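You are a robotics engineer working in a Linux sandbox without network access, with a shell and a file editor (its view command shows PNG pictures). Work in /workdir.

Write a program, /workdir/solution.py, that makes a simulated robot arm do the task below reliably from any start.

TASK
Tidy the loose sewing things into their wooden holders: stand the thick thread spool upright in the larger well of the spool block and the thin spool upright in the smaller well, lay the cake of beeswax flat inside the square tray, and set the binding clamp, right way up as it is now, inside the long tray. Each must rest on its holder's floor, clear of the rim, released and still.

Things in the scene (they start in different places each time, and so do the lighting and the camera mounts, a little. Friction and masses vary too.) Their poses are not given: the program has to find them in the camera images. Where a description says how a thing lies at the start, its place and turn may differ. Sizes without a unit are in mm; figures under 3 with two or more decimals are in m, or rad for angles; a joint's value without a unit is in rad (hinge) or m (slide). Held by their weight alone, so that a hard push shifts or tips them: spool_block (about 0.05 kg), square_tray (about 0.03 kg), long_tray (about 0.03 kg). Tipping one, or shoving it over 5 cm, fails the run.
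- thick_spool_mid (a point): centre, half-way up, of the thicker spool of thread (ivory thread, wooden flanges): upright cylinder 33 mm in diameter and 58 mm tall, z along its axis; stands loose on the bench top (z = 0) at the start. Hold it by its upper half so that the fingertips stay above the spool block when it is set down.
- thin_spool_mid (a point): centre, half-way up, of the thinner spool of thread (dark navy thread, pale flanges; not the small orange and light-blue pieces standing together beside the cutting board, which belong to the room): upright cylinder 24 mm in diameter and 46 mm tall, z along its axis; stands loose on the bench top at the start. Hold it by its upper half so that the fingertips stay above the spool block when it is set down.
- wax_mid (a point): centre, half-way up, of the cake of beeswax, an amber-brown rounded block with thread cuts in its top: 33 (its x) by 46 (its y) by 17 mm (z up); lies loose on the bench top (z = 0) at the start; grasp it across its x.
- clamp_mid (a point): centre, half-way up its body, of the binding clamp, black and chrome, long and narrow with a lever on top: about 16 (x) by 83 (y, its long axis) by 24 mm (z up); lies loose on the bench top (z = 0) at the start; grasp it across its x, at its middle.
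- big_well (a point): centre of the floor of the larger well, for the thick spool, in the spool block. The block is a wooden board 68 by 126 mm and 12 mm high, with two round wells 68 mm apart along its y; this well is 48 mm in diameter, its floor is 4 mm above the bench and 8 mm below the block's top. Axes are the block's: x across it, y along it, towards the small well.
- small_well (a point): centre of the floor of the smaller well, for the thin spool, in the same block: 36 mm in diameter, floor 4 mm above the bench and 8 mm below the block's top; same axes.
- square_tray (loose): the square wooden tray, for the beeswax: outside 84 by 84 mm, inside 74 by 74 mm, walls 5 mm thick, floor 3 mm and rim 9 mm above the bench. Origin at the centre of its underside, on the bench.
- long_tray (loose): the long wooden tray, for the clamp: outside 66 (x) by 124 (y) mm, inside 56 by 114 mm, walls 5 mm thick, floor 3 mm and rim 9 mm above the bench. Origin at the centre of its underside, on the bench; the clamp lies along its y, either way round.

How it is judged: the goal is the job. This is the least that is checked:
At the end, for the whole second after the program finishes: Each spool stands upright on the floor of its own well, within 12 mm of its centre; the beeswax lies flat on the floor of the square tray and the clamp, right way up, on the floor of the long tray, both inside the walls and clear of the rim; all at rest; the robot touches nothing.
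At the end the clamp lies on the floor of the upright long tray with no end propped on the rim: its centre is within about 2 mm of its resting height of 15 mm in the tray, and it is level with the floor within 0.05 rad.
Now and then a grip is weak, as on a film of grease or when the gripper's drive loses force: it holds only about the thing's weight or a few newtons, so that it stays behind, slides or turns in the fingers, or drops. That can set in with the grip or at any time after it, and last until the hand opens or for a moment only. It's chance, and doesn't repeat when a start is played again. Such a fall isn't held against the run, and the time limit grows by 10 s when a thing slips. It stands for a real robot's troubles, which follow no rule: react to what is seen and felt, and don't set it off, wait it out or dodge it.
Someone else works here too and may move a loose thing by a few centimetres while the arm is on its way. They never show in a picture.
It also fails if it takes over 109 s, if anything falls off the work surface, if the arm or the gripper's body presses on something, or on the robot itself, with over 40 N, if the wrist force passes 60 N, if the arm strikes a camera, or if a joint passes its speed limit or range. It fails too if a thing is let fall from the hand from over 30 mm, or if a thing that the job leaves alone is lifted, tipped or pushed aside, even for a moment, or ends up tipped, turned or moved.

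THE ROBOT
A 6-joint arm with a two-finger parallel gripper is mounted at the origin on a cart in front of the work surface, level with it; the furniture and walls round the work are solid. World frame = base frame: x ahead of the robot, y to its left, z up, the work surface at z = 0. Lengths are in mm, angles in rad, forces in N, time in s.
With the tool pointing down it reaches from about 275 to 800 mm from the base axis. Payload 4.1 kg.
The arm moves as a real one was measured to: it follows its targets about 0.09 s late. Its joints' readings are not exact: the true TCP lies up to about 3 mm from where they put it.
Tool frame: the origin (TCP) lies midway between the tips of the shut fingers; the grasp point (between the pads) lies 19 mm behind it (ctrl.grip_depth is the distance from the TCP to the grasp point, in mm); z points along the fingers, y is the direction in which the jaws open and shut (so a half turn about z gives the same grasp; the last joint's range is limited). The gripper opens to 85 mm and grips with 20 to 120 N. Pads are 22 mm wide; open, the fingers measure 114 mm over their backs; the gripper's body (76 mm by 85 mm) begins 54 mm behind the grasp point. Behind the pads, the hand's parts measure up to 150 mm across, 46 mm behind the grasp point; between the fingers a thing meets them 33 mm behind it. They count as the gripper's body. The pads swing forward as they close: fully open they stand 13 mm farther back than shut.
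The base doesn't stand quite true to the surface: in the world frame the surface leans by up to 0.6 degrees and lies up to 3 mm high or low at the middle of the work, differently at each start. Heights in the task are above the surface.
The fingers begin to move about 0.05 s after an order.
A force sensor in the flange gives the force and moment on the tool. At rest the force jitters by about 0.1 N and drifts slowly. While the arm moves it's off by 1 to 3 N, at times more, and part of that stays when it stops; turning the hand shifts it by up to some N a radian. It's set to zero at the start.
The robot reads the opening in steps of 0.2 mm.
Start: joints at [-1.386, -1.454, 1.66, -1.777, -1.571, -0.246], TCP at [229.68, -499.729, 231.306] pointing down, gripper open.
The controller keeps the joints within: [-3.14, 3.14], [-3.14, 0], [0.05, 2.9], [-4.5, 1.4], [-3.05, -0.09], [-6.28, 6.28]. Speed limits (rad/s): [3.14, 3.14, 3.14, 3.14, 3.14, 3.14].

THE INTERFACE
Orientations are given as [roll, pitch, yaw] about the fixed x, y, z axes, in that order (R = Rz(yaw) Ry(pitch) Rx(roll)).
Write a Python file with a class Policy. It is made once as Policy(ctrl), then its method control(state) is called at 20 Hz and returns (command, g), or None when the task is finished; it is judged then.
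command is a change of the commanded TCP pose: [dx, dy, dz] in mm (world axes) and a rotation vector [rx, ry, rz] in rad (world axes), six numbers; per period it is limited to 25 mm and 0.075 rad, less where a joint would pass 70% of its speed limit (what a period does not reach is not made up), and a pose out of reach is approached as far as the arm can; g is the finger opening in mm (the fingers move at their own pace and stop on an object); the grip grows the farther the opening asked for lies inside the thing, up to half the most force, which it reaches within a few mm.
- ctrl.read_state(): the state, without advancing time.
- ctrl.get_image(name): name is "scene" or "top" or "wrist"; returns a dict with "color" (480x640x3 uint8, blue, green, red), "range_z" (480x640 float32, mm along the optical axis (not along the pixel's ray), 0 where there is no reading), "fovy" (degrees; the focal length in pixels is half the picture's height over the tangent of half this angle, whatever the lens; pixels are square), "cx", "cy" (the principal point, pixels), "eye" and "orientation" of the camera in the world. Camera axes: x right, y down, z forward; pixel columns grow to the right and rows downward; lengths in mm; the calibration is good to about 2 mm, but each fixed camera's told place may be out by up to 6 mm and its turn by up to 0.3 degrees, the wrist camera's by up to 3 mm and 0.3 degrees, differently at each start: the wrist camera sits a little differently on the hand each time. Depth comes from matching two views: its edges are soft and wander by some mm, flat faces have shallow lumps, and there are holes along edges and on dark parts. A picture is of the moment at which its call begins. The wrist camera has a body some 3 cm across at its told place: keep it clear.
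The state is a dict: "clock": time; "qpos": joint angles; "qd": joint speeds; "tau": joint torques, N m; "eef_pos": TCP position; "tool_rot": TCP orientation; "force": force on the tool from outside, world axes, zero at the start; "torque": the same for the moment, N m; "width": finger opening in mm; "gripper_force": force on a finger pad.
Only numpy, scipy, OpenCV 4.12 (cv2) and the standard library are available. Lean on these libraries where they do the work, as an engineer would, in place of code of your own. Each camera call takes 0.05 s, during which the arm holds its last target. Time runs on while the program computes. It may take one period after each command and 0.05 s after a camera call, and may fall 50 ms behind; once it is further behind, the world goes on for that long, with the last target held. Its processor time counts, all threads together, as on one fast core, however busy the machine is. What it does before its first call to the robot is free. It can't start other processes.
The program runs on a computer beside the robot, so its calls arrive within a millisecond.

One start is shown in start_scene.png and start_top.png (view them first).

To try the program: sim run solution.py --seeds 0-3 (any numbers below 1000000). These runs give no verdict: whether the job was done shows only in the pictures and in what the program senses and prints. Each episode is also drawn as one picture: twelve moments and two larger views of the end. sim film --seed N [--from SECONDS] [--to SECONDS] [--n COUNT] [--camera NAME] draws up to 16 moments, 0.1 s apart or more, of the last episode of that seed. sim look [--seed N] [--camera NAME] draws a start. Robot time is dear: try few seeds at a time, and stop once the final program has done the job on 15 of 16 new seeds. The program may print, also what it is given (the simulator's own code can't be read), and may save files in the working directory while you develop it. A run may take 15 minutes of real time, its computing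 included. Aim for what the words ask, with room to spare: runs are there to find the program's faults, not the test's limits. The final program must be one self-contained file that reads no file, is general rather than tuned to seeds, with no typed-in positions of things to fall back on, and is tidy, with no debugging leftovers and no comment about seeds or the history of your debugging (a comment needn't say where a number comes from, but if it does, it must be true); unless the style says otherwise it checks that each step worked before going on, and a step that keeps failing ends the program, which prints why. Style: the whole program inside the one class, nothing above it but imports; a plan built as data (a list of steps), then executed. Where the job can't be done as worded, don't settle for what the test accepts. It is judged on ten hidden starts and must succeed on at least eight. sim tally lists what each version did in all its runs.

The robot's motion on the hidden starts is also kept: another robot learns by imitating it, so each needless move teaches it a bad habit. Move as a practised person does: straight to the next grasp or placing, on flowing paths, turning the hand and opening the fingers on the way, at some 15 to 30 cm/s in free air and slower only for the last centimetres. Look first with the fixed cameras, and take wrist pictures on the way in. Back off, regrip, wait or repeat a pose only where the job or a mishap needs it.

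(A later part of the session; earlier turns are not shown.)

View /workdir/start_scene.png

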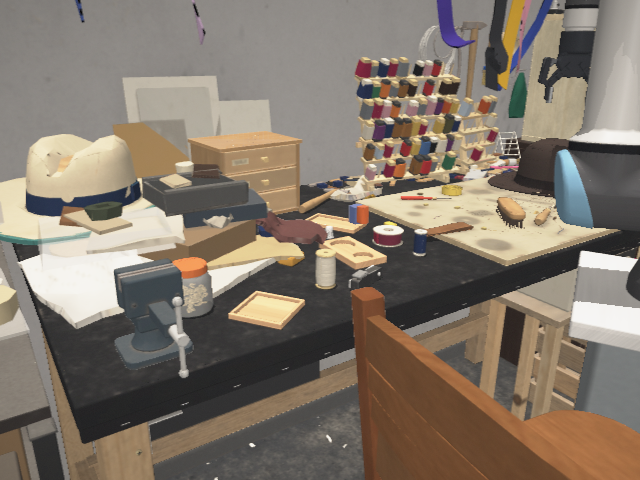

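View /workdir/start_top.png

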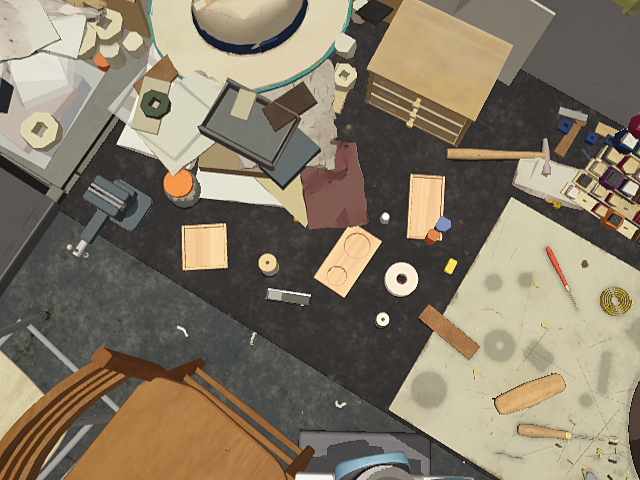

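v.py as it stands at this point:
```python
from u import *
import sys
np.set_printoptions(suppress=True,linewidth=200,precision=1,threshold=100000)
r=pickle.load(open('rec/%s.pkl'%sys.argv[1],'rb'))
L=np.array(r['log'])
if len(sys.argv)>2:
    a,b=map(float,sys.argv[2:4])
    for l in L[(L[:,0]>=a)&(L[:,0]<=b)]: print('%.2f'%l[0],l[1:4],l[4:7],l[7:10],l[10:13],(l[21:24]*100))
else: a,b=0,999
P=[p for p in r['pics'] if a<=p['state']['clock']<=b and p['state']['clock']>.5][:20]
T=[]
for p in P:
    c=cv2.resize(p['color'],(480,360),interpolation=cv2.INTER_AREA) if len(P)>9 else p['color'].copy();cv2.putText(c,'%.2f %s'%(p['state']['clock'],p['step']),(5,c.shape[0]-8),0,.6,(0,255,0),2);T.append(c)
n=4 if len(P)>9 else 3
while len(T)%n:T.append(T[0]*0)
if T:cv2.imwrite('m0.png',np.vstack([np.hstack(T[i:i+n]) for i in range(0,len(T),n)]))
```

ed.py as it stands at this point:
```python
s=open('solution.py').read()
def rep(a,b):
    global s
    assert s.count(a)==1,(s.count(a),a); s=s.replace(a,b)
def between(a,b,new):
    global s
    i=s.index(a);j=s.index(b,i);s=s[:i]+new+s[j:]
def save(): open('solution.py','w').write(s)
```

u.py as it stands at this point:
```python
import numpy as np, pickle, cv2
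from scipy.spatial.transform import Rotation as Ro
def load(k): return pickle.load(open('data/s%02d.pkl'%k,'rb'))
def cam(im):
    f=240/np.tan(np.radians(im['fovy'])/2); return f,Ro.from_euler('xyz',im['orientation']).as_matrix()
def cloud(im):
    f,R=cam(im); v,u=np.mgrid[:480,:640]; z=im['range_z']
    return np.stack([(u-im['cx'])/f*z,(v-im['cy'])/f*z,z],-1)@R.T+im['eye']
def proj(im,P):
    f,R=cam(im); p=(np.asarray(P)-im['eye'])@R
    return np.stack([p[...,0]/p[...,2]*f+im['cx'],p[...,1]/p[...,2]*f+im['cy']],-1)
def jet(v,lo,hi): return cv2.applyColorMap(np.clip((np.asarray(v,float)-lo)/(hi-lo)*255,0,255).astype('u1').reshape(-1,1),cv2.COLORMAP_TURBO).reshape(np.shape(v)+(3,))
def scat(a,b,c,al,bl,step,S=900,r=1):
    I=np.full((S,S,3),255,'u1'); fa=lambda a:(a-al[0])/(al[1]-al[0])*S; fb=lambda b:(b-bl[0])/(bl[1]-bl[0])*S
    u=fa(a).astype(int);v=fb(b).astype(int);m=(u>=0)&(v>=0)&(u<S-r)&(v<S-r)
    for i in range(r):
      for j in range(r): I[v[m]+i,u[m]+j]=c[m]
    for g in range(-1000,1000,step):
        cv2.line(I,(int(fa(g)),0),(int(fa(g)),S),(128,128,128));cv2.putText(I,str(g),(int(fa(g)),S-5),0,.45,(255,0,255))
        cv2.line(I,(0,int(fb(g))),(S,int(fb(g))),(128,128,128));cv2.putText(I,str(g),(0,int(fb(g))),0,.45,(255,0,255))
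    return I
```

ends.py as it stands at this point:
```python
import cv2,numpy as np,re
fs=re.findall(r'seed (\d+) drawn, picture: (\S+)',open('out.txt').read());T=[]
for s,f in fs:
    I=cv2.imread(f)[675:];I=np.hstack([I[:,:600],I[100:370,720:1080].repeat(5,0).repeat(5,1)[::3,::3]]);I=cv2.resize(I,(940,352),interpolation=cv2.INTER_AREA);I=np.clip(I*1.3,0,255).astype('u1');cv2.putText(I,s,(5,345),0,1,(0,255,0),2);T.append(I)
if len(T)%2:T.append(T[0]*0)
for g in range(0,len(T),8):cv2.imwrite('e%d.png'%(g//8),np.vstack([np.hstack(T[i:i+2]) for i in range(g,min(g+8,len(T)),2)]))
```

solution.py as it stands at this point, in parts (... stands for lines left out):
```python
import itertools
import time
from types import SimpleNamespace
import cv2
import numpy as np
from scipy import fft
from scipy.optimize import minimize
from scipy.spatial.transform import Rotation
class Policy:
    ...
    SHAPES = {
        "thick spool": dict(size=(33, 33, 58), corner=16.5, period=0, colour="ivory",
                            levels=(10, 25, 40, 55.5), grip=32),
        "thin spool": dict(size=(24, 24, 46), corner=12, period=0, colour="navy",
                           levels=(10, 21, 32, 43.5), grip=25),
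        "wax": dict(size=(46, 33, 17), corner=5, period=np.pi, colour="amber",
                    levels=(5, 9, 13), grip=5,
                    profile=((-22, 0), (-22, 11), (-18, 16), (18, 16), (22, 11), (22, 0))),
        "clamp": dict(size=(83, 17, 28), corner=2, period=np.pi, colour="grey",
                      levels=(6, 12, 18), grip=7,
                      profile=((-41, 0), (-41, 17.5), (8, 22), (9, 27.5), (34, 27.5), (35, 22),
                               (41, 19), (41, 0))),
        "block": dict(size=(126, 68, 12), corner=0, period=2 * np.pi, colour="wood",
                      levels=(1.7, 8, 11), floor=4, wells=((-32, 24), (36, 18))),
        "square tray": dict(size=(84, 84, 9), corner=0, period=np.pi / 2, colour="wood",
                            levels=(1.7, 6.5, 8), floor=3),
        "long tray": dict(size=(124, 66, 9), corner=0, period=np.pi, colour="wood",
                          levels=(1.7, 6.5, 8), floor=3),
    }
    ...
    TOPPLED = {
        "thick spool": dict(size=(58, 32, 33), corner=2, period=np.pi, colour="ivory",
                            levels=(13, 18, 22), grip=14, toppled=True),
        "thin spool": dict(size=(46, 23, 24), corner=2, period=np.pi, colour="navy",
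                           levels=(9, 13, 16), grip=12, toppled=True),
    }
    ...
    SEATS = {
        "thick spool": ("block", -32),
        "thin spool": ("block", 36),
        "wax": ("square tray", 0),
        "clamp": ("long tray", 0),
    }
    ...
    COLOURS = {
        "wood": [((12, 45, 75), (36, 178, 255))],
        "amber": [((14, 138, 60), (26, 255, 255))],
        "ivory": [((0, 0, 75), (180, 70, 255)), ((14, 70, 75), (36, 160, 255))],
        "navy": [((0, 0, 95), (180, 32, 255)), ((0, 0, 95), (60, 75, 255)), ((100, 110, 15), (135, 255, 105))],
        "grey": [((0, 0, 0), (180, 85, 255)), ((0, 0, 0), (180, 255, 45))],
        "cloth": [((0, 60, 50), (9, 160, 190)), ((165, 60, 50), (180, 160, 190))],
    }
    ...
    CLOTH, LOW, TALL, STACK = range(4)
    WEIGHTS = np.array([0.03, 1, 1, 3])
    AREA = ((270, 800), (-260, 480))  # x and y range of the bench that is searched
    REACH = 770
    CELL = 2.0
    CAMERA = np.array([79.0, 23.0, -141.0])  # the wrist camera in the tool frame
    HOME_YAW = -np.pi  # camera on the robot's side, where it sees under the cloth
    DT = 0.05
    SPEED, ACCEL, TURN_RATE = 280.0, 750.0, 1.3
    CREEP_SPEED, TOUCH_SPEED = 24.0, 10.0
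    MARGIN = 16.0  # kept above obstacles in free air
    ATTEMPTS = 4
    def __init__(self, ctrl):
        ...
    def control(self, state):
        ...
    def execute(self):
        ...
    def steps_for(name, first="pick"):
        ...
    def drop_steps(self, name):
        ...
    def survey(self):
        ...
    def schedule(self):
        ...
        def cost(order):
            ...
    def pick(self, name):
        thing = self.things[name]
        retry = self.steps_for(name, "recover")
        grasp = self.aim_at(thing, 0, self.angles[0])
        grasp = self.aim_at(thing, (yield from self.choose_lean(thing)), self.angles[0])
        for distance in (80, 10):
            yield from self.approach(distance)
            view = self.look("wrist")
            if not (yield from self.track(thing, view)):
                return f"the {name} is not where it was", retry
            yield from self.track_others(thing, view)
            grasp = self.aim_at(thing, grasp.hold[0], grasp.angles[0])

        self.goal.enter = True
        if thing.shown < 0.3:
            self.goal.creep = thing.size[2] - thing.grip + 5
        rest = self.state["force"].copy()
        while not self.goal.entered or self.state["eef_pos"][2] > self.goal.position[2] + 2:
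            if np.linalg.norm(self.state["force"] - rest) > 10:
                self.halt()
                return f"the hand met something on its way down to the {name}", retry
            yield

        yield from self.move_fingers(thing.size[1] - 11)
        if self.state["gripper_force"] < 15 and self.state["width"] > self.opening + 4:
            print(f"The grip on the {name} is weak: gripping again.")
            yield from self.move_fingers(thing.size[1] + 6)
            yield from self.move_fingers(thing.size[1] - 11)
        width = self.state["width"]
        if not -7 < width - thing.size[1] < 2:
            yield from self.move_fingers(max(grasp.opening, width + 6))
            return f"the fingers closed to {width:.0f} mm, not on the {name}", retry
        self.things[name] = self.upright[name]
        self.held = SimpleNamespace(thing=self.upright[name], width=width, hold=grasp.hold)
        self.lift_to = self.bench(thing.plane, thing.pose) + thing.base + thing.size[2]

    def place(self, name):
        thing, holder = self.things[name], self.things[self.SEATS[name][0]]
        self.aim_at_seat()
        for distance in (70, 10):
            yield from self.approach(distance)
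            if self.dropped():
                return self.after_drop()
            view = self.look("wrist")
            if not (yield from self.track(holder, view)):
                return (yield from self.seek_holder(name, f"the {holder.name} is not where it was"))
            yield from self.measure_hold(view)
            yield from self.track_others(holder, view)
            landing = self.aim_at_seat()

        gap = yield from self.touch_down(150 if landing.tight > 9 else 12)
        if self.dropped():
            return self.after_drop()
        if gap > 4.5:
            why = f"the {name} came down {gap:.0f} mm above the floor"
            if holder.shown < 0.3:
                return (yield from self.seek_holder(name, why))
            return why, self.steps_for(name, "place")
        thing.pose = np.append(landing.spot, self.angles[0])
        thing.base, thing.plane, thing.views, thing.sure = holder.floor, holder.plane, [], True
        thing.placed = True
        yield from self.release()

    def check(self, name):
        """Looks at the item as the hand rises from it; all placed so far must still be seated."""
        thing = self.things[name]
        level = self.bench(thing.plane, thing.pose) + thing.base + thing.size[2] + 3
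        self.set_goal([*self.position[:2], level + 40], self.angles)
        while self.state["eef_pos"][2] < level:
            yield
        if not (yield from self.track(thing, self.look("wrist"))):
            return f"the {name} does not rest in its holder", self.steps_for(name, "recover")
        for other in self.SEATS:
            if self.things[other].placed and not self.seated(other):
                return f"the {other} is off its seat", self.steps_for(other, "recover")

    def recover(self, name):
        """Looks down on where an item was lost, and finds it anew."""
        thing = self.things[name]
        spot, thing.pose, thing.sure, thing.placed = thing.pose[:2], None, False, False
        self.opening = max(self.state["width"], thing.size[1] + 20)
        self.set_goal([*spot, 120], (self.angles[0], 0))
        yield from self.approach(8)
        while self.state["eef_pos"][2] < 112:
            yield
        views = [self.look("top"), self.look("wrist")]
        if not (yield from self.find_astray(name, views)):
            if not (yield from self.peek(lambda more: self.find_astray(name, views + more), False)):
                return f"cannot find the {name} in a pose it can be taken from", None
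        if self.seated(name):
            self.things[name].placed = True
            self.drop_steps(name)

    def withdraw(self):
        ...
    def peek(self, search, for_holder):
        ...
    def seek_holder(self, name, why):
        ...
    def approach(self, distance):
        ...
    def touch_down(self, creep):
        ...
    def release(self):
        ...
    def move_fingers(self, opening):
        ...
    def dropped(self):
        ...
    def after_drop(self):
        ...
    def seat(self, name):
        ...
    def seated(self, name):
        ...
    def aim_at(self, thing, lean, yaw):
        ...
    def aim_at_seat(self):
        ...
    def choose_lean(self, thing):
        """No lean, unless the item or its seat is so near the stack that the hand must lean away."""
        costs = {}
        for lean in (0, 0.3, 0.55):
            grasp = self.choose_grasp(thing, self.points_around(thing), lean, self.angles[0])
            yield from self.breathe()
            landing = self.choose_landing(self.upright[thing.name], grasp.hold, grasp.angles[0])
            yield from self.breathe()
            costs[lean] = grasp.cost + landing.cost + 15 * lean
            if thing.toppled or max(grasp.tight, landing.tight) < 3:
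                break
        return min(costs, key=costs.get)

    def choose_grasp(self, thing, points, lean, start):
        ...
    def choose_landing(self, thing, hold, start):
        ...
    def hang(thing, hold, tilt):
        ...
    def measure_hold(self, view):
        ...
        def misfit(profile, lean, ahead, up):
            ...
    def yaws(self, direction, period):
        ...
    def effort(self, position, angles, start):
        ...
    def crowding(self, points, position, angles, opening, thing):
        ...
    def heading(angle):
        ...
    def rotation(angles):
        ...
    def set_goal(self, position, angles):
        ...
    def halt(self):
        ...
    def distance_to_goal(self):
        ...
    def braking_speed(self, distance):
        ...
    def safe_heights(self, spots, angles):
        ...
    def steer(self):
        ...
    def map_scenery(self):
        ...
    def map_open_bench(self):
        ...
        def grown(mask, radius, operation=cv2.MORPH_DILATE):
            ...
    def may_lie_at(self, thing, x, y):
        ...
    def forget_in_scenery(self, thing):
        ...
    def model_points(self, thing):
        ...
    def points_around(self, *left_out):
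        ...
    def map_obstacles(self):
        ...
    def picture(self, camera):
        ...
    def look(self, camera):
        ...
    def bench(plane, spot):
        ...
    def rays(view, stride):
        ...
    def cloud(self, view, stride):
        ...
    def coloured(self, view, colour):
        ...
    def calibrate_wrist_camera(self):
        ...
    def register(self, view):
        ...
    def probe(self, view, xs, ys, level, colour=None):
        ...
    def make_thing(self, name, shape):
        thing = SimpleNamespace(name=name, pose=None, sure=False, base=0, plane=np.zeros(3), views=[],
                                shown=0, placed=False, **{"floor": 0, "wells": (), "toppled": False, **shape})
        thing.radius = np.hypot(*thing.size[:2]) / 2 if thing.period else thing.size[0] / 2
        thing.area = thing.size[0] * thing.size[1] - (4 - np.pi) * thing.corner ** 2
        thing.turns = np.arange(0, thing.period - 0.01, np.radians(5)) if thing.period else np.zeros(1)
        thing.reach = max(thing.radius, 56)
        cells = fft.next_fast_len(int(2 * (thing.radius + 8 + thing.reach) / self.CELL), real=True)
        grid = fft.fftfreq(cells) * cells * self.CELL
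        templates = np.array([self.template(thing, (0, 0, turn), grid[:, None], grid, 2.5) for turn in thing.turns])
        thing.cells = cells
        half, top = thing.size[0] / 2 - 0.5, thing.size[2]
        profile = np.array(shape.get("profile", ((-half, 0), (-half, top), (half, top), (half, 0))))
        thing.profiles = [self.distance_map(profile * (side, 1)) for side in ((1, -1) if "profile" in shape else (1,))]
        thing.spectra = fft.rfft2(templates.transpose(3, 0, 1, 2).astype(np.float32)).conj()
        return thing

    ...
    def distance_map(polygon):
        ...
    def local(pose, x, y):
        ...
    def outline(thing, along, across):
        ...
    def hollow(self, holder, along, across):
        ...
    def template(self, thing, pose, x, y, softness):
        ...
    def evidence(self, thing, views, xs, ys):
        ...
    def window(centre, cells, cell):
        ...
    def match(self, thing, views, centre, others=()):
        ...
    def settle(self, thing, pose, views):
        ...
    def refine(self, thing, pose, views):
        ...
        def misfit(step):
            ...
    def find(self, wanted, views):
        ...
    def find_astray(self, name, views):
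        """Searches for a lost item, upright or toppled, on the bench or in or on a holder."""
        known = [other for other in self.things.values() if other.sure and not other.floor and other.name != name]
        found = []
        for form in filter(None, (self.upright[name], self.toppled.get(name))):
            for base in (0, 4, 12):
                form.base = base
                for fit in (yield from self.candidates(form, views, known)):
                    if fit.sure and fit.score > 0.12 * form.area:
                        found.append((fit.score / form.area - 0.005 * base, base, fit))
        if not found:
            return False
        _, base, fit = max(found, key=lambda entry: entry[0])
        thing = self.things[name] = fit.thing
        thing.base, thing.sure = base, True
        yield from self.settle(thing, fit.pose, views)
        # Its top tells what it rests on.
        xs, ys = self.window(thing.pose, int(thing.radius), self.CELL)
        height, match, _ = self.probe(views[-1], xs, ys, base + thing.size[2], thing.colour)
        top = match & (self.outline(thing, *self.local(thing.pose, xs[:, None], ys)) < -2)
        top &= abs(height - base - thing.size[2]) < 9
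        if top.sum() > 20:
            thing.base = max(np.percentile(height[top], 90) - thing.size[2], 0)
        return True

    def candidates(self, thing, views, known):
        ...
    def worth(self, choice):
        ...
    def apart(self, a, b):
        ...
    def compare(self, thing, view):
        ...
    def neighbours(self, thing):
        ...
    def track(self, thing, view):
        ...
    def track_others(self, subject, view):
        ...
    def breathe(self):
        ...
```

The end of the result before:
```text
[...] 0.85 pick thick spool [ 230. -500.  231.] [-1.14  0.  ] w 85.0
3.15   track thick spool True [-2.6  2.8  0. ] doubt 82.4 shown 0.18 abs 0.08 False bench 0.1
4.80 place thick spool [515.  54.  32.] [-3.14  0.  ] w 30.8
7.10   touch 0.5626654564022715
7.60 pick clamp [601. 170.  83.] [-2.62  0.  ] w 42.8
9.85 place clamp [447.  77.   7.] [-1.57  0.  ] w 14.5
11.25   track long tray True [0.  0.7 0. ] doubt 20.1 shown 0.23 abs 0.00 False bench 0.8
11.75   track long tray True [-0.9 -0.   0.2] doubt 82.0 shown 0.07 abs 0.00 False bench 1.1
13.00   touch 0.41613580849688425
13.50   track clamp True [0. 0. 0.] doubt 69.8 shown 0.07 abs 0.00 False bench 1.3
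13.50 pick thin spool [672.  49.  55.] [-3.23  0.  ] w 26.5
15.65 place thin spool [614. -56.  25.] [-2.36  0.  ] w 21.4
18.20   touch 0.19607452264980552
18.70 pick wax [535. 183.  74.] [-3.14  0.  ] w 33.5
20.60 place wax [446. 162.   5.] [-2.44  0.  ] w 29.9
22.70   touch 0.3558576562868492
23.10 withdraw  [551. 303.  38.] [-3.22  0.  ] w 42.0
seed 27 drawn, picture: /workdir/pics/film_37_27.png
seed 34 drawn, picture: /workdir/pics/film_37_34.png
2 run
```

```bash
cd /workdir; sed -i 's/max(grasp.tight, landing.tight) < 3/max(grasp.tight, landing.tight) < 4/' solution.py
cat > fault.txt <<'E'
Dev = Policy
class Policy(Dev):
    done = {}
    def control(s, st):
        r = Dev.control(s, st)
        if r is None or not s.held: return r
        n = s.held.thing.name
        if n not in s.done and n in FAULT and np.linalg.norm(s.velocity[:2]) > FAULT[n][0]: s.done[n] = st['clock']; s.say('FAULT', n, st['eef_pos'].round())
        if n in s.done and st['clock'] - s.done[n] < FAULT[n][2]: return r[0], s.held.width + FAULT[n][1]
        return r
E
cat > gof.sh <<'E'
(cat solution.py tail.txt; echo "FAULT=$2"; cat fault.txt) > dev.py; sim run dev.py --seeds $1 > out.txt; 
while IFS= read -r l; do echo "$l"; if [[ "$l" == *REC* ]]; then cat rec/$(echo $l | awk '{print $2}').txt; fi; done < out.txt; cat out.txt >> all.txt
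E
bash gof.sh 12,9 "{'thick spool':(170,6,.16),'thin spool':(170,6,.16),'wax':(100,6,.16),'clamp':(20,6,.16)}" | cut -c1-250
```

```text
seed 12: ran (24.55 s)
  peaks (forces smoothed over 0.04 s; joint_speed as a share of its limit): {'wrist_N': 9.84, 'joint_speed': 0.39}
  printed:
    5.2 s, place: the wax slipped from the fingers
    14.0 s, place: the clamp slipped from the fingers
    16.6 s, pick: the fingers closed to 19 mm, not on the clamp
    19.5 s, pick: the fingers closed to 19 mm, not on the clamp
    22.4 s, pick: the fingers closed to 19 mm, not on the clamp
    Giving up: the fingers closed to 19 mm, not on the clamp
    REC r318385
0.00 survey  [ 230. -500.  231.] [-1.14  0.  ] w 85.3
0.80   find [('thick spool', [472.8, 94.6, 0.0], True), ('thin spool', [463.6, 270.3, 0.0], True), ('wax', [431.5, 32.0, 1.6], True), ('clamp', [432.4, 159.0, 1.5], True), ('block', [653.2, -51.4, 3.3], True), ('square tray', [583.4, 65.2, 1.5], True
0.80 schedule  [ 230. -500.  231.] [-1.14  0.  ] w 85.0
0.80 pick wax [ 230. -500.  231.] [-1.14  0.  ] w 85.0
2.95   track wax True [ 2.1 -5.2  2.8] doubt 3.0 shown 0.85 abs 0.15 True bench 3.4
3.15   track wax True [-0.1  0.7  1. ] doubt 3.0 shown 0.88 abs 0.12 True bench 3.2
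4.35 place wax [434.  28.   8.] [-1.51  0.  ] w 28.7
4.90 FAULT wax [435.  28.  77.]
5.25   TROUBLE ('the wax slipped from the fingers', [('recover', 'wax'), ('pick', 'wax'), ('place', 'wax'), ('check', 'wax')])
5.25 recover wax [512.  45.  99.] [-1.6  0. ] w 22.6
6.30   astray True [446.98460894  47.29065701   1.0465297 ] False 0
6.30 pick wax [494.  41. 120.] [-1.6  0. ] w 53.0
6.35   track wax True [-0.5 -0.  -1.4] doubt 1.0 shown 0.87 abs 0.13 True bench 3.0
6.95   track wax True [0.4 0.3 1.3] doubt 2.0 shown 0.86 abs 0.14 True bench 3.1
8.10 place wax [447.  48.   8.] [-2.1  0. ] w 28.9
9.00   track square tray True [-0.6  1.1  0.4] doubt 6.3 shown 0.52 abs 0.00 True bench 4.4
9.50   track square tray True [-0.2 -0.4  0.4] doubt 0.0 shown 0.54 abs 0.00 True bench 4.2
10.45   touch 0.5033944944959625
10.60 check wax [584.  62.  13.] [-1.68  0.  ] w 40.5
10.85   track wax True [  1.1   0.4 178.1] doubt 3.0 shown 0.87 abs 0.09 True bench 4.1
10.85 pick clamp [584.  62.  40.] [-1.68  0.  ] w 41.0
11.50   track clamp True [ 0.3  1.8 -1.4] doubt 2.0 shown 0.72 abs 0.00 True bench 2.4
11.90   track clamp True [-0.6  0.7  1.2] doubt 2.0 shown 0.74 abs 0.03 True bench 2.5
13.15 place clamp [433. 158.   9.] [-1.64  0.  ] w 14.3
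13.65 FAULT clamp [434. 158.  71.]
14.00   TROUBLE ('the clamp slipped from the fingers', [('recover', 'clamp'), ('pick', 'clamp'), ('place', 'clamp'), ('check', 'clamp')])
14.00 recover clamp [457. 162. 101.] [-1.95  0.  ] w 7.3
14.65   astray True [466.83165012 142.50177083   1.49944119] False 0
14.65 pick clamp [460. 163. 120.] [-2.09  0.  ] w 37.1
14.70   track clamp True [-0.   0.9 -0.1] doubt 2.0 shown 0.87 abs 0.13 True bench 2.9
14.80   OTHER thick spool [ 6.3 -5.1  0. ]
15.10   track clamp True [-0.  -0.3 -0.4] doubt 2.0 shown 0.91 abs 0.09 True bench 2.8
16.60   TROUBLE ('the fingers closed to 19 mm, not on the clamp', [('recover', 'clamp'), ('pick', 'clamp'), ('place', 'clamp'), ('check', 'clamp')])
16.60 recover clamp [467. 143.  10.] [-1.65  0.  ] w 37.1
17.80   astray True [467.47239082 143.19688806   1.50020255] False 0
17.80 pick clamp [467. 143. 120.] [-1.65  0.  ] w 37.1
17.80   track clamp True [ 0.2 -0.1  0.3] doubt 2.0 shown 0.90 abs 0.10 True bench 3.0
17.80   track clamp True [ 0.2  0.6 -0.3] doubt 2.0 shown 0.90 abs 0.10 True bench 3.0
19.50   TROUBLE ('the fingers closed to 19 mm, not on the clamp', [('recover', 'clamp'), ('pick', 'clamp'), ('place', 'clamp'), ('check', 'clamp')])
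19.50 recover clamp [468. 144.  10.] [-1.64  0.  ] w 37.1
20.75   astray True [468.48033358 143.09874938   1.49509103] False 0
20.75 pick clamp [468. 144. 120.] [-1.64  0.  ] w 37.1
20.75   track clamp True [-0.2 -0.3  0.2] doubt 2.0 shown 0.90 abs 0.10 True bench 3.0
20.75   track clamp True [ 0.2  0.2 -0.2] doubt 2.0 shown 0.90 abs 0.10 True bench 3.0
22.45   TROUBLE ('the fingers closed to 19 mm, not on the clamp', [('recover', 'clamp'), ('pick', 'clamp'), ('place', 'clamp'), ('check', 'clamp')])
22.45 withdraw  [469. 143.  10.] [-1.65  0.  ] w 37.1
seed 9: stopped at 34.93 s: the force at the wrist passed 60 N (34.93 s)
  peaks (forces smoothed over 0.04 s; joint_speed as a share of its limit): {'wrist_N': 62.5, 'joint_speed': 0.54}; upsets: ['thick_spool was moved 22 mm at 2.9 s']
  printed:
    5.1 s, place: the thin spool slipped from the fingers
    13.9 s, place: the clamp slipped from the fingers
    22.6 s, place: the wax slipped from the fingers
    31.1 s, place: the thick spool slipped from the fingers
    34.9 s, pick: the hand met something on its way down to the thick spool
seed 9 drawn, picture: /workdir/pics/film_39_9.png
seed 12 drawn, picture: /workdir/pics/film_39_12.png
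2 run
```

```bash
cd /workdir; python3 v.py r318385 14 16.6 >/dev/null; sim film --seed 9 --from 30.5 --to 35 --n 12 --camera wrist
```

View /workdir/m0.png

View /workdir/pics/film_39_9.png

```text
picture: /workdir/pics/part_1_9.png
```

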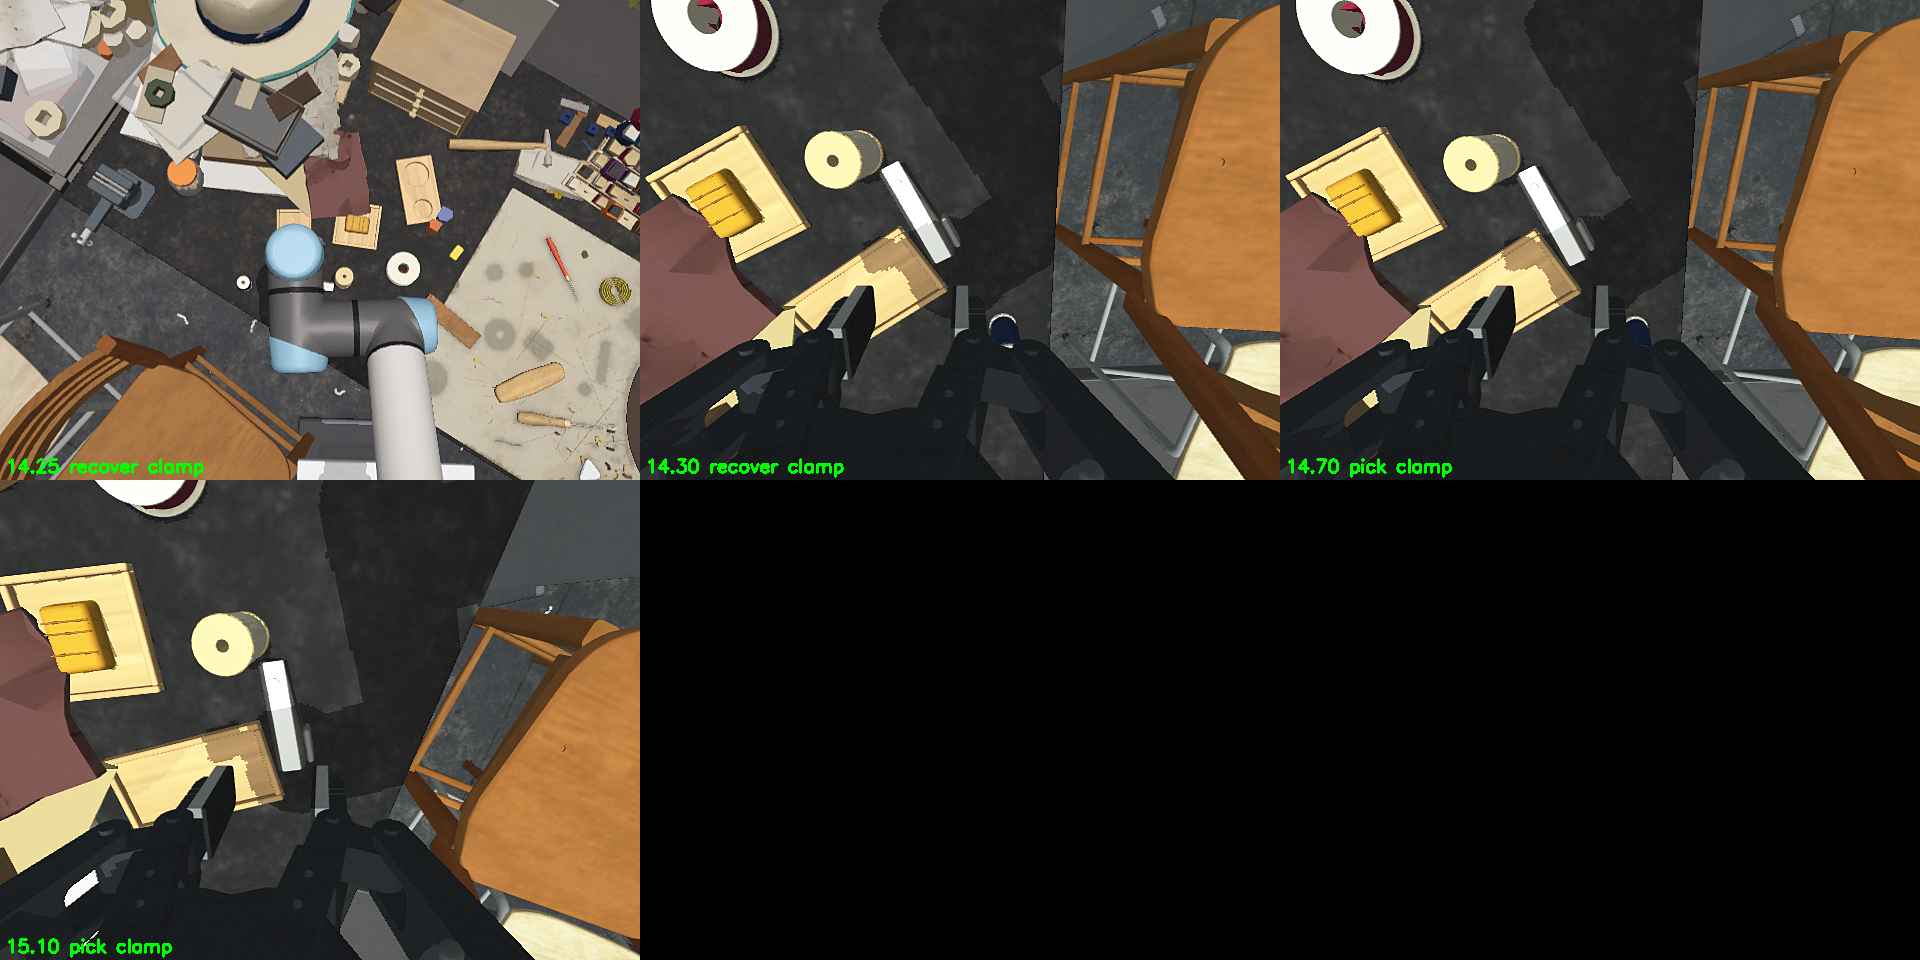

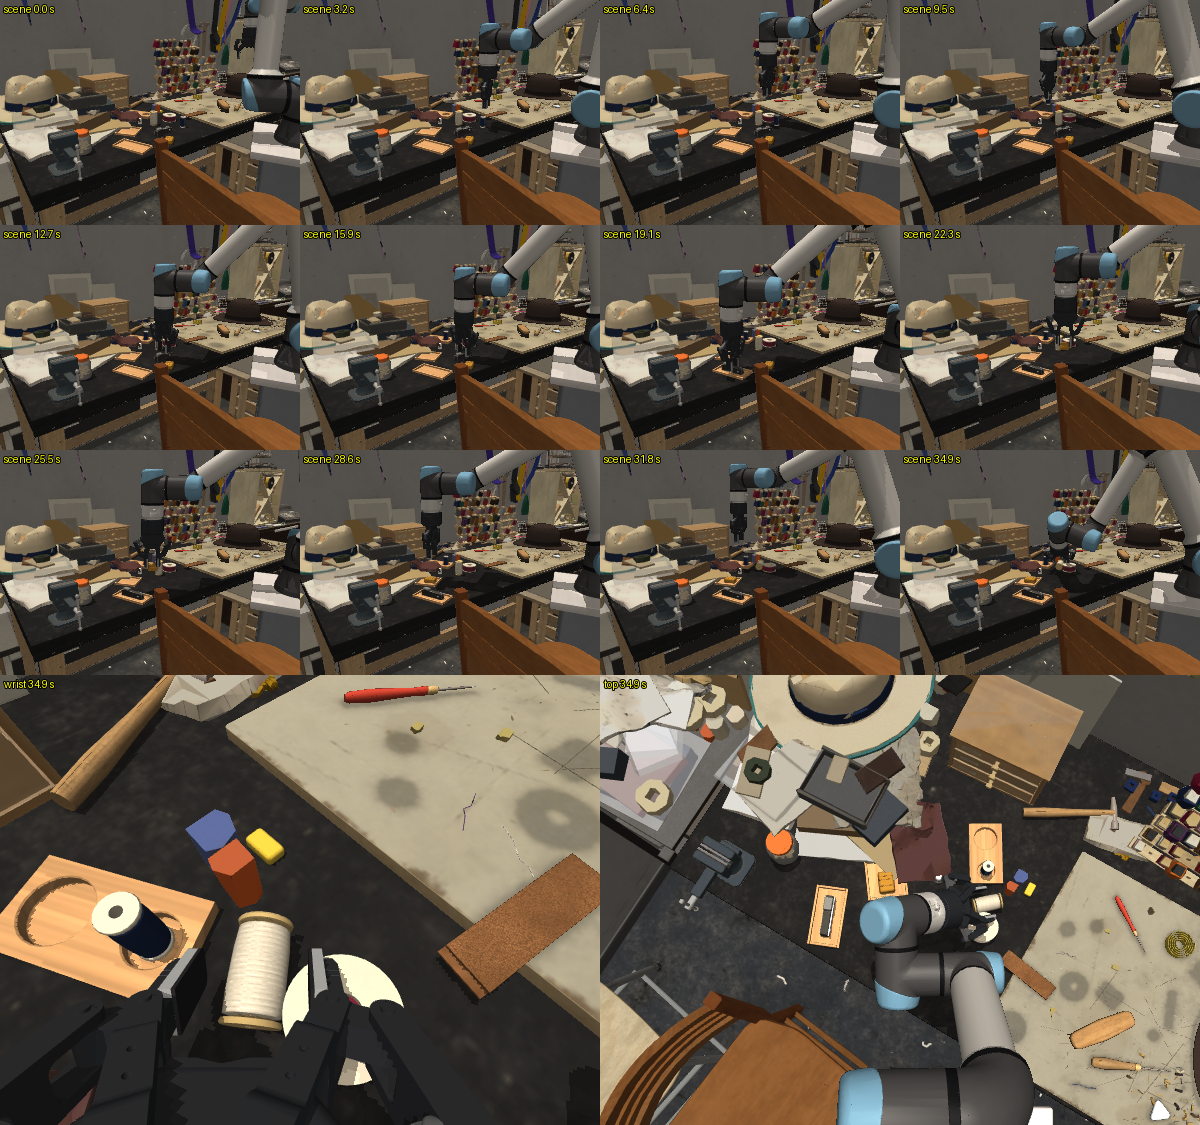

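```bash
cd /workdir; python3 - <<'E'
from ed import *
rep('''        if thing.shown < 0.3:
            self.goal.creep = thing.size[2] - thing.grip + 5
''','''        if thing.shown < 0.3:
            self.goal.creep = thing.size[2] - thing.grip + 5
        if grasp.crowding > 18 or (thing.strayed and grasp.crowding > 8):
            self.goal.creep = 45
''')
rep("shown=0, placed=False, **{","shown=0, placed=False, strayed=False,\n                                **{")
rep("thing.base, thing.sure = base, True","thing.base, thing.sure, thing.strayed = base, True, True")
rep("        top &= abs(height - base - thing.size[2]) < 9\n","        top &= abs(height - base - thing.size[2] + 3) < 12\n")
rep("thing.base = max(np.percentile(height[top], 90) - thing.size[2], 0)","thing.base = np.percentile(height[top], 90) - thing.size[2]")
rep('''        if self.seated(name):
            self.things[name].placed = True
''','''        thing = self.things[name]
        if thing.base < -5:
            return f"the {name} has fallen on its side, and the hand cannot roll it back", None
        thing.base = max(thing.base, 0)
        if self.seated(name):
            thing.placed = True
''')
save()
E
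python3 - <<'E'
from u import *
import glob
for f in glob.glob('rec/*.pkl'):
    r=pickle.load(open(f,'rb'));L=np.array(r['log']);m=(L[:,12]<L[:,10]-5);m&=np.roll(m,8)&np.roll(m,4)&np.roll(m,-2)&(abs(L[:,10]-np.roll(L[:,10],3))<.5)
    print(f[4:11],L[m,11].min().round(1),end='; ')
E
bash gof.sh 2,6 "{'thick spool':(230,6,.16),'thin spool':(200,6,.16)}" | cut -c1-200 | grep -vE "track .* True .*True|^[0-9.]+ (check|schedule|survey)"; python3 ends.py
```

```text
r336493 58.6; r323067 58.6; r357329 58.7; r345527 58.7; r346659 58.7; r349925 58.7; r357741 58.7; r340376 58.7; r325977 58.6; r310465 58.7; r329605 58.7; r341242 58.6; r338659 58.7; r318385 58.6; r330061 58.7; r318518 58.7; r356272 58.6; r344771 58.6; r334177 58.7; r326422 58.7; seed 2: ran (14.15 s)
  peaks (forces smoothed over 0.04 s; joint_speed as a share of its limit): {'wrist_N': 4.97, 'joint_speed': 0.66}; upsets: ['thick_spool was moved 19 mm at 2.5 s']
  printed:
    3.0 s, pick: the thick spool is not where it was
    6.3 s, place: the thick spool slipped from the fingers
    Traceback (most recent call last):
      File "/workdir/dev.py", line 1048, in control
        try: r = Base.control(s, st)
                 ~~~~~~~~~~~~^^^^^^^
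      File "/workdir/dev.py", line 109, in control
        if next(self.job, "finished") == "finished":
           ~~~~^^^^^^^^^^^^^^^^^^^^^^
      File "/workdir/dev.py", line 120, in execute
        trouble = yield from getattr(self, step)(*args)
                  ^^^^^^^^^^^^^^^^^^^^^^^^^^^^^^^^^^^^^
      File "/workdir/dev.py", line 1084, in f
        r = yield from getattr(Base, n)(s, *a)
            ^^^^^^^^^^^^^^^^^^^^^^^^^^^^^^^^^^
      File "/workdir/dev.py", line 226, in place
        yield from self.track_others(holder, view)
      File "/workdir/dev.py", line 1071, in track_others
        old = {n: x.pose.copy() for n, x in s.things.items()}; yield from Base.track_others(s, t, v)
                  ^^^^^^^^^^^
    AttributeError: 'NoneType' object has no attribute 'copy'
    
    REC r330061
0.80   find [('thick spool', [428.0, 23.7, 0.0], True), ('thin spool', [640.7, 144.2, 0.0], True), ('wax', [439.7, 208.2, 2.4], True), ('clamp', [471.7, 69.3, 2.6], True), ('block', [584.4, 288.0, 3.2
0.85 pick thick spool [ 230. -500.  231.] [-1.14  0.  ] w 85.0
2.95   track thick spool False [0. 0. 0.] doubt 25.6 shown 0.00 abs 0.00 False bench -1.9
2.95   TROUBLE ('the thick spool is not where it was', [('recover', 'thick spool'), ('pick', 'thick spool'), ('place', 'thick spool'), ('check', 'thick spool')])
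2.95 recover thick spool [414. -13.  96.] [-2.76  0.  ] w 53.0
3.80   astray True [443.7985683   14.40441767   0.        ] False 0.49923706
3.80 pick thick spool [428.  24. 120.] [-2.76  0.  ] w 53.0
5.45 place thick spool [444.  14.  30.] [-3.14  0.  ] w 30.8
6.00 FAULT thick spool [456.  34.  87.]
6.35   TROUBLE ('the thick spool slipped from the fingers', [('recover', 'thick spool'), ('pick', 'thick spool'), ('place', 'thick spool'), ('check', 'thick spool')])
6.35 recover thick spool [515. 131.  94.] [-3.14  0.  ] w 23.5
7.65   astray True [5.41709756e+02 7.42540729e+01 4.19126561e-01] True -0.9205322
7.65 pick thick spool [503. 112. 120.] [-3.14  0.  ] w 53.0
8.55   track thick spool True [ 0.3 -0.3 -0.4] doubt 2.8 shown 0.20 abs 0.07 False bench -1.3
11.15 place thick spool [542.  73.  13.] [-2.78  0.79] w 30.3
seed 6: ran (18.6 s)
  peaks (forces smoothed over 0.04 s; joint_speed as a share of its limit): {'wrist_N': 10.8, 'joint_speed': 0.6}
  printed:
    12.2 s, place: the thin spool slipped from the fingers
    HOLD 17.3 [  0.75  -2.   -23.  ]
    Traceback (most recent call last):
      File "/workdir/dev.py", line 1048, in control
        try: r = Base.control(s, st)
                 ~~~~~~~~~~~~^^^^^^^
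      File "/workdir/dev.py", line 109, in control
        if next(self.job, "finished") == "finished":
           ~~~~^^^^^^^^^^^^^^^^^^^^^^
      File "/workdir/dev.py", line 120, in execute
        trouble = yield from getattr(self, step)(*args)
                  ^^^^^^^^^^^^^^^^^^^^^^^^^^^^^^^^^^^^^
      File "/workdir/dev.py", line 1084, in f
        r = yield from getattr(Base, n)(s, *a)
            ^^^^^^^^^^^^^^^^^^^^^^^^^^^^^^^^^^
      File "/workdir/dev.py", line 226, in place
        yield from self.track_others(holder, view)
      File "/workdir/dev.py", line 1071, in track_others
        old = {n: x.pose.copy() for n, x in s.things.items()}; yield from Base.track_others(s, t, v)
                  ^^^^^^^^^^^
    AttributeError: 'NoneType' object has no attribute 'copy'
    
    REC r340376
0.80   find [('thick spool', [428.9, 38.6, 0.0], True), ('thin spool', [400.9, 178.6, 0.0], True), ('wax', [598.7, -41.6, 0.9], True), ('clamp', [446.8, 117.9, 0.7], True), ('block', [636.8, 96.0, 3.0
3.60   find [('block', [637.8, 96.4, 3.0], False)]
4.55   find [('block', [637.7, 97.2, 3.0], True)]
4.60 pick clamp [535.  -6.  89.] [-2.59  0.9 ] w 85.0
6.80 place clamp [450. 120.  12.] [-2.5  0. ] w 14.3
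9.05   touch 0.3129689064228689
9.55 pick thin spool [514. 228.  59.] [-3.03  0.  ] w 26.4
11.40 place thin spool [402. 183.  31.] [-3.14  0.  ] w 21.2
11.90 FAULT thin spool [416. 177.  90.]
12.25   TROUBLE ('the thin spool slipped from the fingers', [('recover', 'thin spool'), ('pick', 'thin spool'), ('place', 'thin spool'), ('check', 'thin spool')])
12.25 recover thin spool [516. 137. 116.] [-3.59  0.  ] w 14.3
13.60   astray True [466.64701271 141.22054408   2.58291275] True -0.8638859
13.60 pick thin spool [495. 145. 120.] [-3.59 -0.  ] w 44.0
15.50 place thin spool [466. 142.  17.] [-3.72 -0.79] w 20.6
17.25   track block True [ 0.5  0.2 -0.5] doubt 7.2 shown 0.23 abs 0.01 False bench 4.5
17.30   HOLD [  0.78539816   0.         -23.        ] [  0.75  -2.   -23.  ]
seed 2 drawn, picture: /workdir/pics/film_41_2.png
seed 6 drawn, picture: /workdir/pics/film_41_6.png
2 run
```

```bash
cd /workdir; python3 - <<'E'
from ed import *
between('''        for distance in (80, 10):''','''        self.goal.enter = True
        if thing.shown''','''        for distance in (80, 10, 10, 10):
            yield from self.approach(distance)
            view, expected = self.look("wrist"), thing.pose[:2].copy()
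            if not (yield from self.track(thing, view)) and distance == 10:
                return f"the {name} is not where it was", retry
            yield from self.track_others(thing, view)
            grasp = self.aim_at(thing, grasp.hold[0], grasp.angles[0])
            if distance == 10 and np.linalg.norm(thing.pose[:2] - expected) < 10:
                break

''')
rep('''            if not (yield from self.track(holder, view)):''','''            if not (yield from self.track(holder, view)) and distance == 10:''')
rep('''        self.things[name] = self.upright[name]
''','''        self.things[name] = self.upright[name]
        self.things[name].pose = thing.pose
''')
save()
E
bash gof.sh 2,6 "{'thick spool':(230,6,.16),'thin spool':(200,6,.16)}" | cut -c1-200 | grep -vE "track .* True .*True|^[0-9.]+ (check|schedule|survey)"; python3 ends.py
```

```text
seed 2: stopped at 39.60 s: the program stopped with an error, or used up its computing time (39.6 s)
  peaks (forces smoothed over 0.04 s; joint_speed as a share of its limit): {'wrist_N': 12.37, 'joint_speed': 0.66}; upsets: ['thick_spool was moved 19 mm at 2.5 s']
  printed:
    Traceback (most recent call last):
      File "/workdir/dev.py", line 1097, in control
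        r = Dev.control(s, st)
      File "/workdir/dev.py", line 1057, in control
        print('REC', key); pickle.dump(s.rec, open('rec/' + key + '.pkl', 'wb')); open('rec/' + key + '.txt', 'w').write('\n'.join(s.rec['ev']) + '\n')
                           ~~~~~~~~~~~^^^^^^^^^^^^^^^^^^^^^^^^^^^^^^^^^^^^^^^^^^
    OSError: [Errno 27] File too large
    6.0 s, place: the thick spool slipped from the fingers
    CREEP [609.68841634 286.68300804  33.45807744] [-1.57079633 -0.78539816]
    LEAN thin spool 0.3
    21.2 s, place: the thin spool slipped from the fingers
    All four things are in their holders.
    REC r330061
0.80   find [('thick spool', [428.0, 23.7, 0.0], True), ('thin spool', [640.7, 144.2, 0.0], True), ('wax', [439.7, 208.2, 2.4], True), ('clamp', [471.7, 69.3, 2.6], True), ('block', [584.4, 288.0, 3.2
0.85 pick thick spool [ 230. -500.  231.] [-1.14  0.  ] w 85.0
2.95   track thick spool False [0. 0. 0.] doubt 25.6 shown 0.00 abs 0.00 False bench -1.9
2.95   TROUBLE ('the thick spool is not where it was', [('recover', 'thick spool'), ('pick', 'thick spool'), ('place', 'thick spool'), ('check', 'thick spool')])
2.95 recover thick spool [414. -13.  96.] [-2.76  0.  ] w 53.0
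3.80   astray True [443.7985683   14.40441767   0.        ] False 0.49923706
3.80 pick thick spool [428.  24. 120.] [-2.76  0.  ] w 53.0
5.45 place thick spool [444.  14.  30.] [-3.14  0.  ] w 30.8
6.00 FAULT thick spool [456.  34.  87.]
6.35   TROUBLE ('the thick spool slipped from the fingers', [('recover', 'thick spool'), ('pick', 'thick spool'), ('place', 'thick spool'), ('check', 'thick spool')])
6.35 recover thick spool [515. 131.  94.] [-3.14  0.  ] w 23.5
7.65   astray True [5.41709756e+02 7.42540729e+01 4.19126561e-01] True -0.9205322
7.65 pick thick spool [503. 112. 120.] [-3.14  0.  ] w 53.0
8.55   track thick spool True [ 0.3 -0.3 -0.4] doubt 2.8 shown 0.20 abs 0.07 False bench -1.3
11.15 place thick spool [542.  73.  13.] [-2.78  0.79] w 30.3
seed 6: stopped at 35.35 s: the program stopped with an error, or used up its computing time (35.35 s)
  peaks (forces smoothed over 0.04 s; joint_speed as a share of its limit): {'wrist_N': 10.66, 'joint_speed': 0.6}
  printed:
    Traceback (most recent call last):
      File "/workdir/dev.py", line 1097, in control
        r = Dev.control(s, st)
      File "/workdir/dev.py", line 1057, in control
        print('REC', key); pickle.dump(s.rec, open('rec/' + key + '.pkl', 'wb')); open('rec/' + key + '.txt', 'w').write('\n'.join(s.rec['ev']) + '\n')
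                           ~~~~~~~~~~~^^^^^^^^^^^^^^^^^^^^^^^^^^^^^^^^^^^^^^^^^^
    OSError: [Errno 27] File too large
    12.2 s, place: the thin spool slipped from the fingers
    HOLD 17.35 [  0.81  -1.   -23.  ]
    23.0 s, place: the thick spool slipped from the fingers
    All four things are in their holders.
    REC r340376
0.80   find [('thick spool', [428.9, 38.6, 0.0], True), ('thin spool', [400.9, 178.6, 0.0], True), ('wax', [598.7, -41.6, 0.9], True), ('clamp', [446.8, 117.9, 0.7], True), ('block', [636.8, 96.0, 3.0
3.60   find [('block', [637.8, 96.4, 3.0], False)]
4.55   find [('block', [637.7, 97.2, 3.0], True)]
4.60 pick clamp [535.  -6.  89.] [-2.59  0.9 ] w 85.0
6.80 place clamp [450. 120.  12.] [-2.5  0. ] w 14.3
9.05   touch 0.3129689064228689
9.55 pick thin spool [514. 228.  59.] [-3.03  0.  ] w 26.4
11.40 place thin spool [402. 183.  31.] [-3.14  0.  ] w 21.2
11.90 FAULT thin spool [416. 177.  90.]
12.25   TROUBLE ('the thin spool slipped from the fingers', [('recover', 'thin spool'), ('pick', 'thin spool'), ('place', 'thin spool'), ('check', 'thin spool')])
12.25 recover thin spool [516. 137. 116.] [-3.59  0.  ] w 14.3
13.60   astray True [466.64701271 141.22054408   2.58291275] True -0.8638859
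13.60 pick thin spool [495. 145. 120.] [-3.59 -0.  ] w 44.0
15.50 place thin spool [466. 142.  17.] [-3.72 -0.79] w 20.6
17.25   track block True [ 0.5  0.2 -0.5] doubt 7.2 shown 0.23 abs 0.01 False bench 4.5
17.30   HOLD [  0.78539816   0.         -23.        ] [  0.75  -2.   -23.  ]
seed 2 drawn, picture: /workdir/pics/film_43_2.png
seed 6 drawn, picture: /workdir/pics/film_43_6.png
2 run
cat: 'rec/key);.txt': No such file or directory
cat: 'rec/key);.txt': No such file or directory
```

View /workdir/e0.png

```bash
cd /workdir; sed -i "s/s.rec\['pics'\].append(dict(im, name=n/s.rec['pics'].append(dict(im, range_z=im['range_z'].astype('f2'), name=n/; s/print('REC', key); pickle/s.rec['pics'] = s.rec['pics'][:32]; print('REC', key); pickle/" tail.txt; bash gof.sh 10,11 "{'thick spool':(100,2.6,.04),'thin spool':(100,2.6,.04),'wax':(100,2.6,.04),'clamp':(100,2.2,.04)}" | cut -c1-200 | grep -vE "track .* True .*True|^[0-9.]+ (check|schedule|survey)"
```

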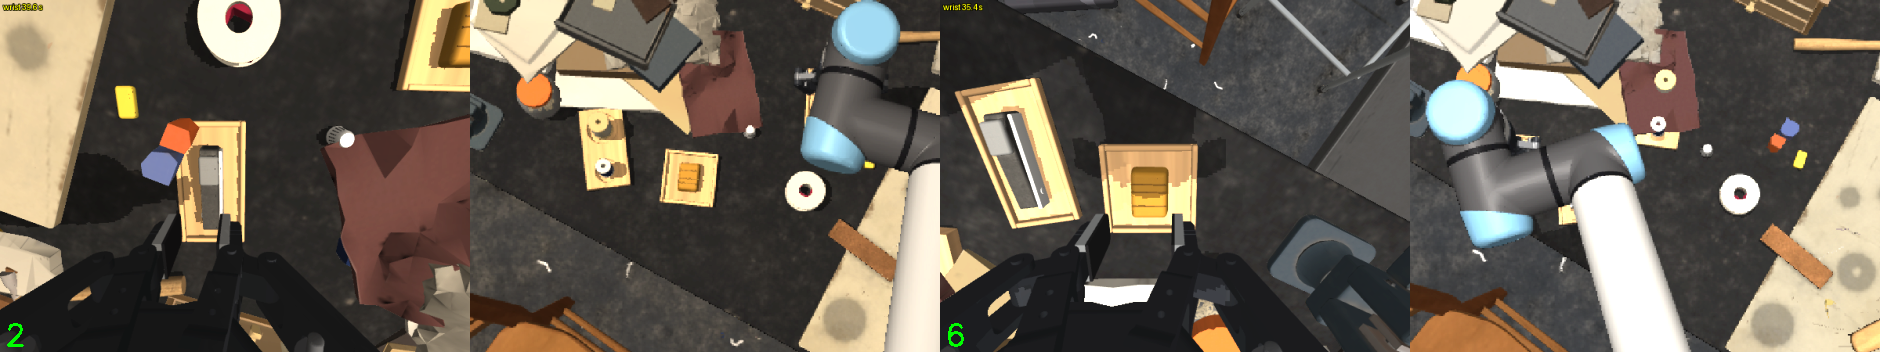

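```text
seed 10: ran (24.6 s)
  peaks (forces smoothed over 0.04 s; joint_speed as a share of its limit): {'wrist_N': 10.96, 'joint_speed': 0.51}
  printed:
    HOLD 5.6 [ -0.02   0.   -18.  ]
    HOLD 15.7 [  0.04   0.   -40.  ]
    HOLD 20.35 [ 2.e-02 -1.e+00 -3.e+01]
    All four things are in their holders.
    REC r344771
0.65   find [('thick spool', [507.4, 89.8, 0.0], True), ('thin spool', [572.7, 65.6, 0.0], True), ('wax', [426.0, 147.3, 2.6], True), ('clamp', [432.3, 13.3, 1.5], True), ('block', [630.8, -63.9, 3.1]
0.70 pick clamp [ 230. -500.  231.] [-1.14  0.  ] w 85.0
4.00 place clamp [433.  10.   7.] [-1.66  0.  ] w 14.5
4.50 FAULT clamp [437.  14.  69.]
5.60   track long tray True [ 0.7 -1.1  0.4] doubt 7.2 shown 0.49 abs 0.00 False bench -0.0
5.60   HOLD [ 0.  0. -7.] [ -0.02   0.   -18.  ]
7.15   touch -0.34064531792036945
7.55 pick wax [570. 166.  48.] [-3.18 -0.02] w 26.5
9.75 place wax [428. 146.   6.] [-3.67 -0.  ] w 29.9
10.05 FAULT wax [429. 147.  27.]
11.90   touch 0.5512328494099492
12.30 pick thick spool [572. 275.  36.] [-3.03 -0.  ] w 42.0
14.45 place thick spool [510.  88.  32.] [-3.14 -0.  ] w 30.8
14.95 FAULT thick spool [511.  87.  91.]
15.70   HOLD [  0.   0. -32.] [  0.04   0.   -40.  ]
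16.95   touch 0.01427047209266874
17.40 pick thin spool [664. -67.  79.] [-3.14  0.04] w 42.8
19.40 place thin spool [575.  64.  25.] [-3.14  0.  ] w 21.4
19.85 FAULT thin spool [576.  59.  75.]
20.35   HOLD [  0.   0. -25.] [ 2.e-02 -1.e+00 -3.e+01]
22.35   touch -2.718557155233487
22.75 withdraw  [596. -65.  66.] [-2.36  0.02] w 33.5
seed 11: ran (25.75 s, 0.05 s of it while the program computed)
  peaks (forces smoothed over 0.04 s; joint_speed as a share of its limit): {'wrist_N': 9.41, 'joint_speed': 0.56}
  printed:
    HOLD 5.7 [  0.   0. -41.]
    HOLD 10.95 [ -0.04   2.   -13.  ]
    HOLD 16.1 [ 2.e-02 -1.e+00 -3.e+01]
    All four things are in their holders.
    REC r318518
0.65   find [('thick spool', [411.3, 16.9, 0.0], True), ('thin spool', [617.1, 98.3, 0.0], True), ('wax', [407.4, 191.7, 1.3], True), ('clamp', [436.5, 99.3, -0.0], True), ('block', [577.9, 288.1, 3.1
0.70 pick thick spool [ 230. -500.  231.] [-1.14  0.  ] w 85.0
2.70   OTHER wax [ 7.4 -0.2  0. ]
4.15 place thick spool [421.  17.  29.] [-3.14  0.  ] w 30.8
4.50 FAULT thick spool [422.  18.  62.]
5.70   HOLD [  0.   0. -32.] [  0.   0. -41.]
7.25   touch -0.9002214495289351
7.70 pick clamp [620. 291.  78.] [-3.14  0.  ] w 42.8
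10.15 place clamp [448. 102.   4.] [-3.1  0. ] w 14.5
10.50 FAULT clamp [449. 103.  36.]
10.95   HOLD [ 0.  0. -7.] [ -0.04   2.   -13.  ]
12.50   touch 0.888889416272745
12.95 pick thin spool [578. 180.  50.] [-3.14 -0.04] w 26.5
14.90 place thin spool [625. 100.  23.] [-3.14 -0.  ] w 21.4
15.40 FAULT thin spool [625. 101.  82.]
16.10   HOLD [  0.   0. -25.] [ 2.e-02 -1.e+00 -3.e+01]
17.65   touch -2.771766905306393
18.05 pick wax [551. 291.  64.] [-3.14  0.02] w 33.5
20.45 place wax [417. 193.   1.] [-1.82  0.  ] w 29.6
20.75 FAULT wax [417. 192.  24.]
23.50   touch 0.36484008187708294
23.90 withdraw  [ 658. -130.   35.] [-3.25  0.  ] w 41.7
seed 10 drawn, picture: /workdir/pics/film_45_10.png
seed 11 drawn, picture: /workdir/pics/film_45_11.png
2 run
```

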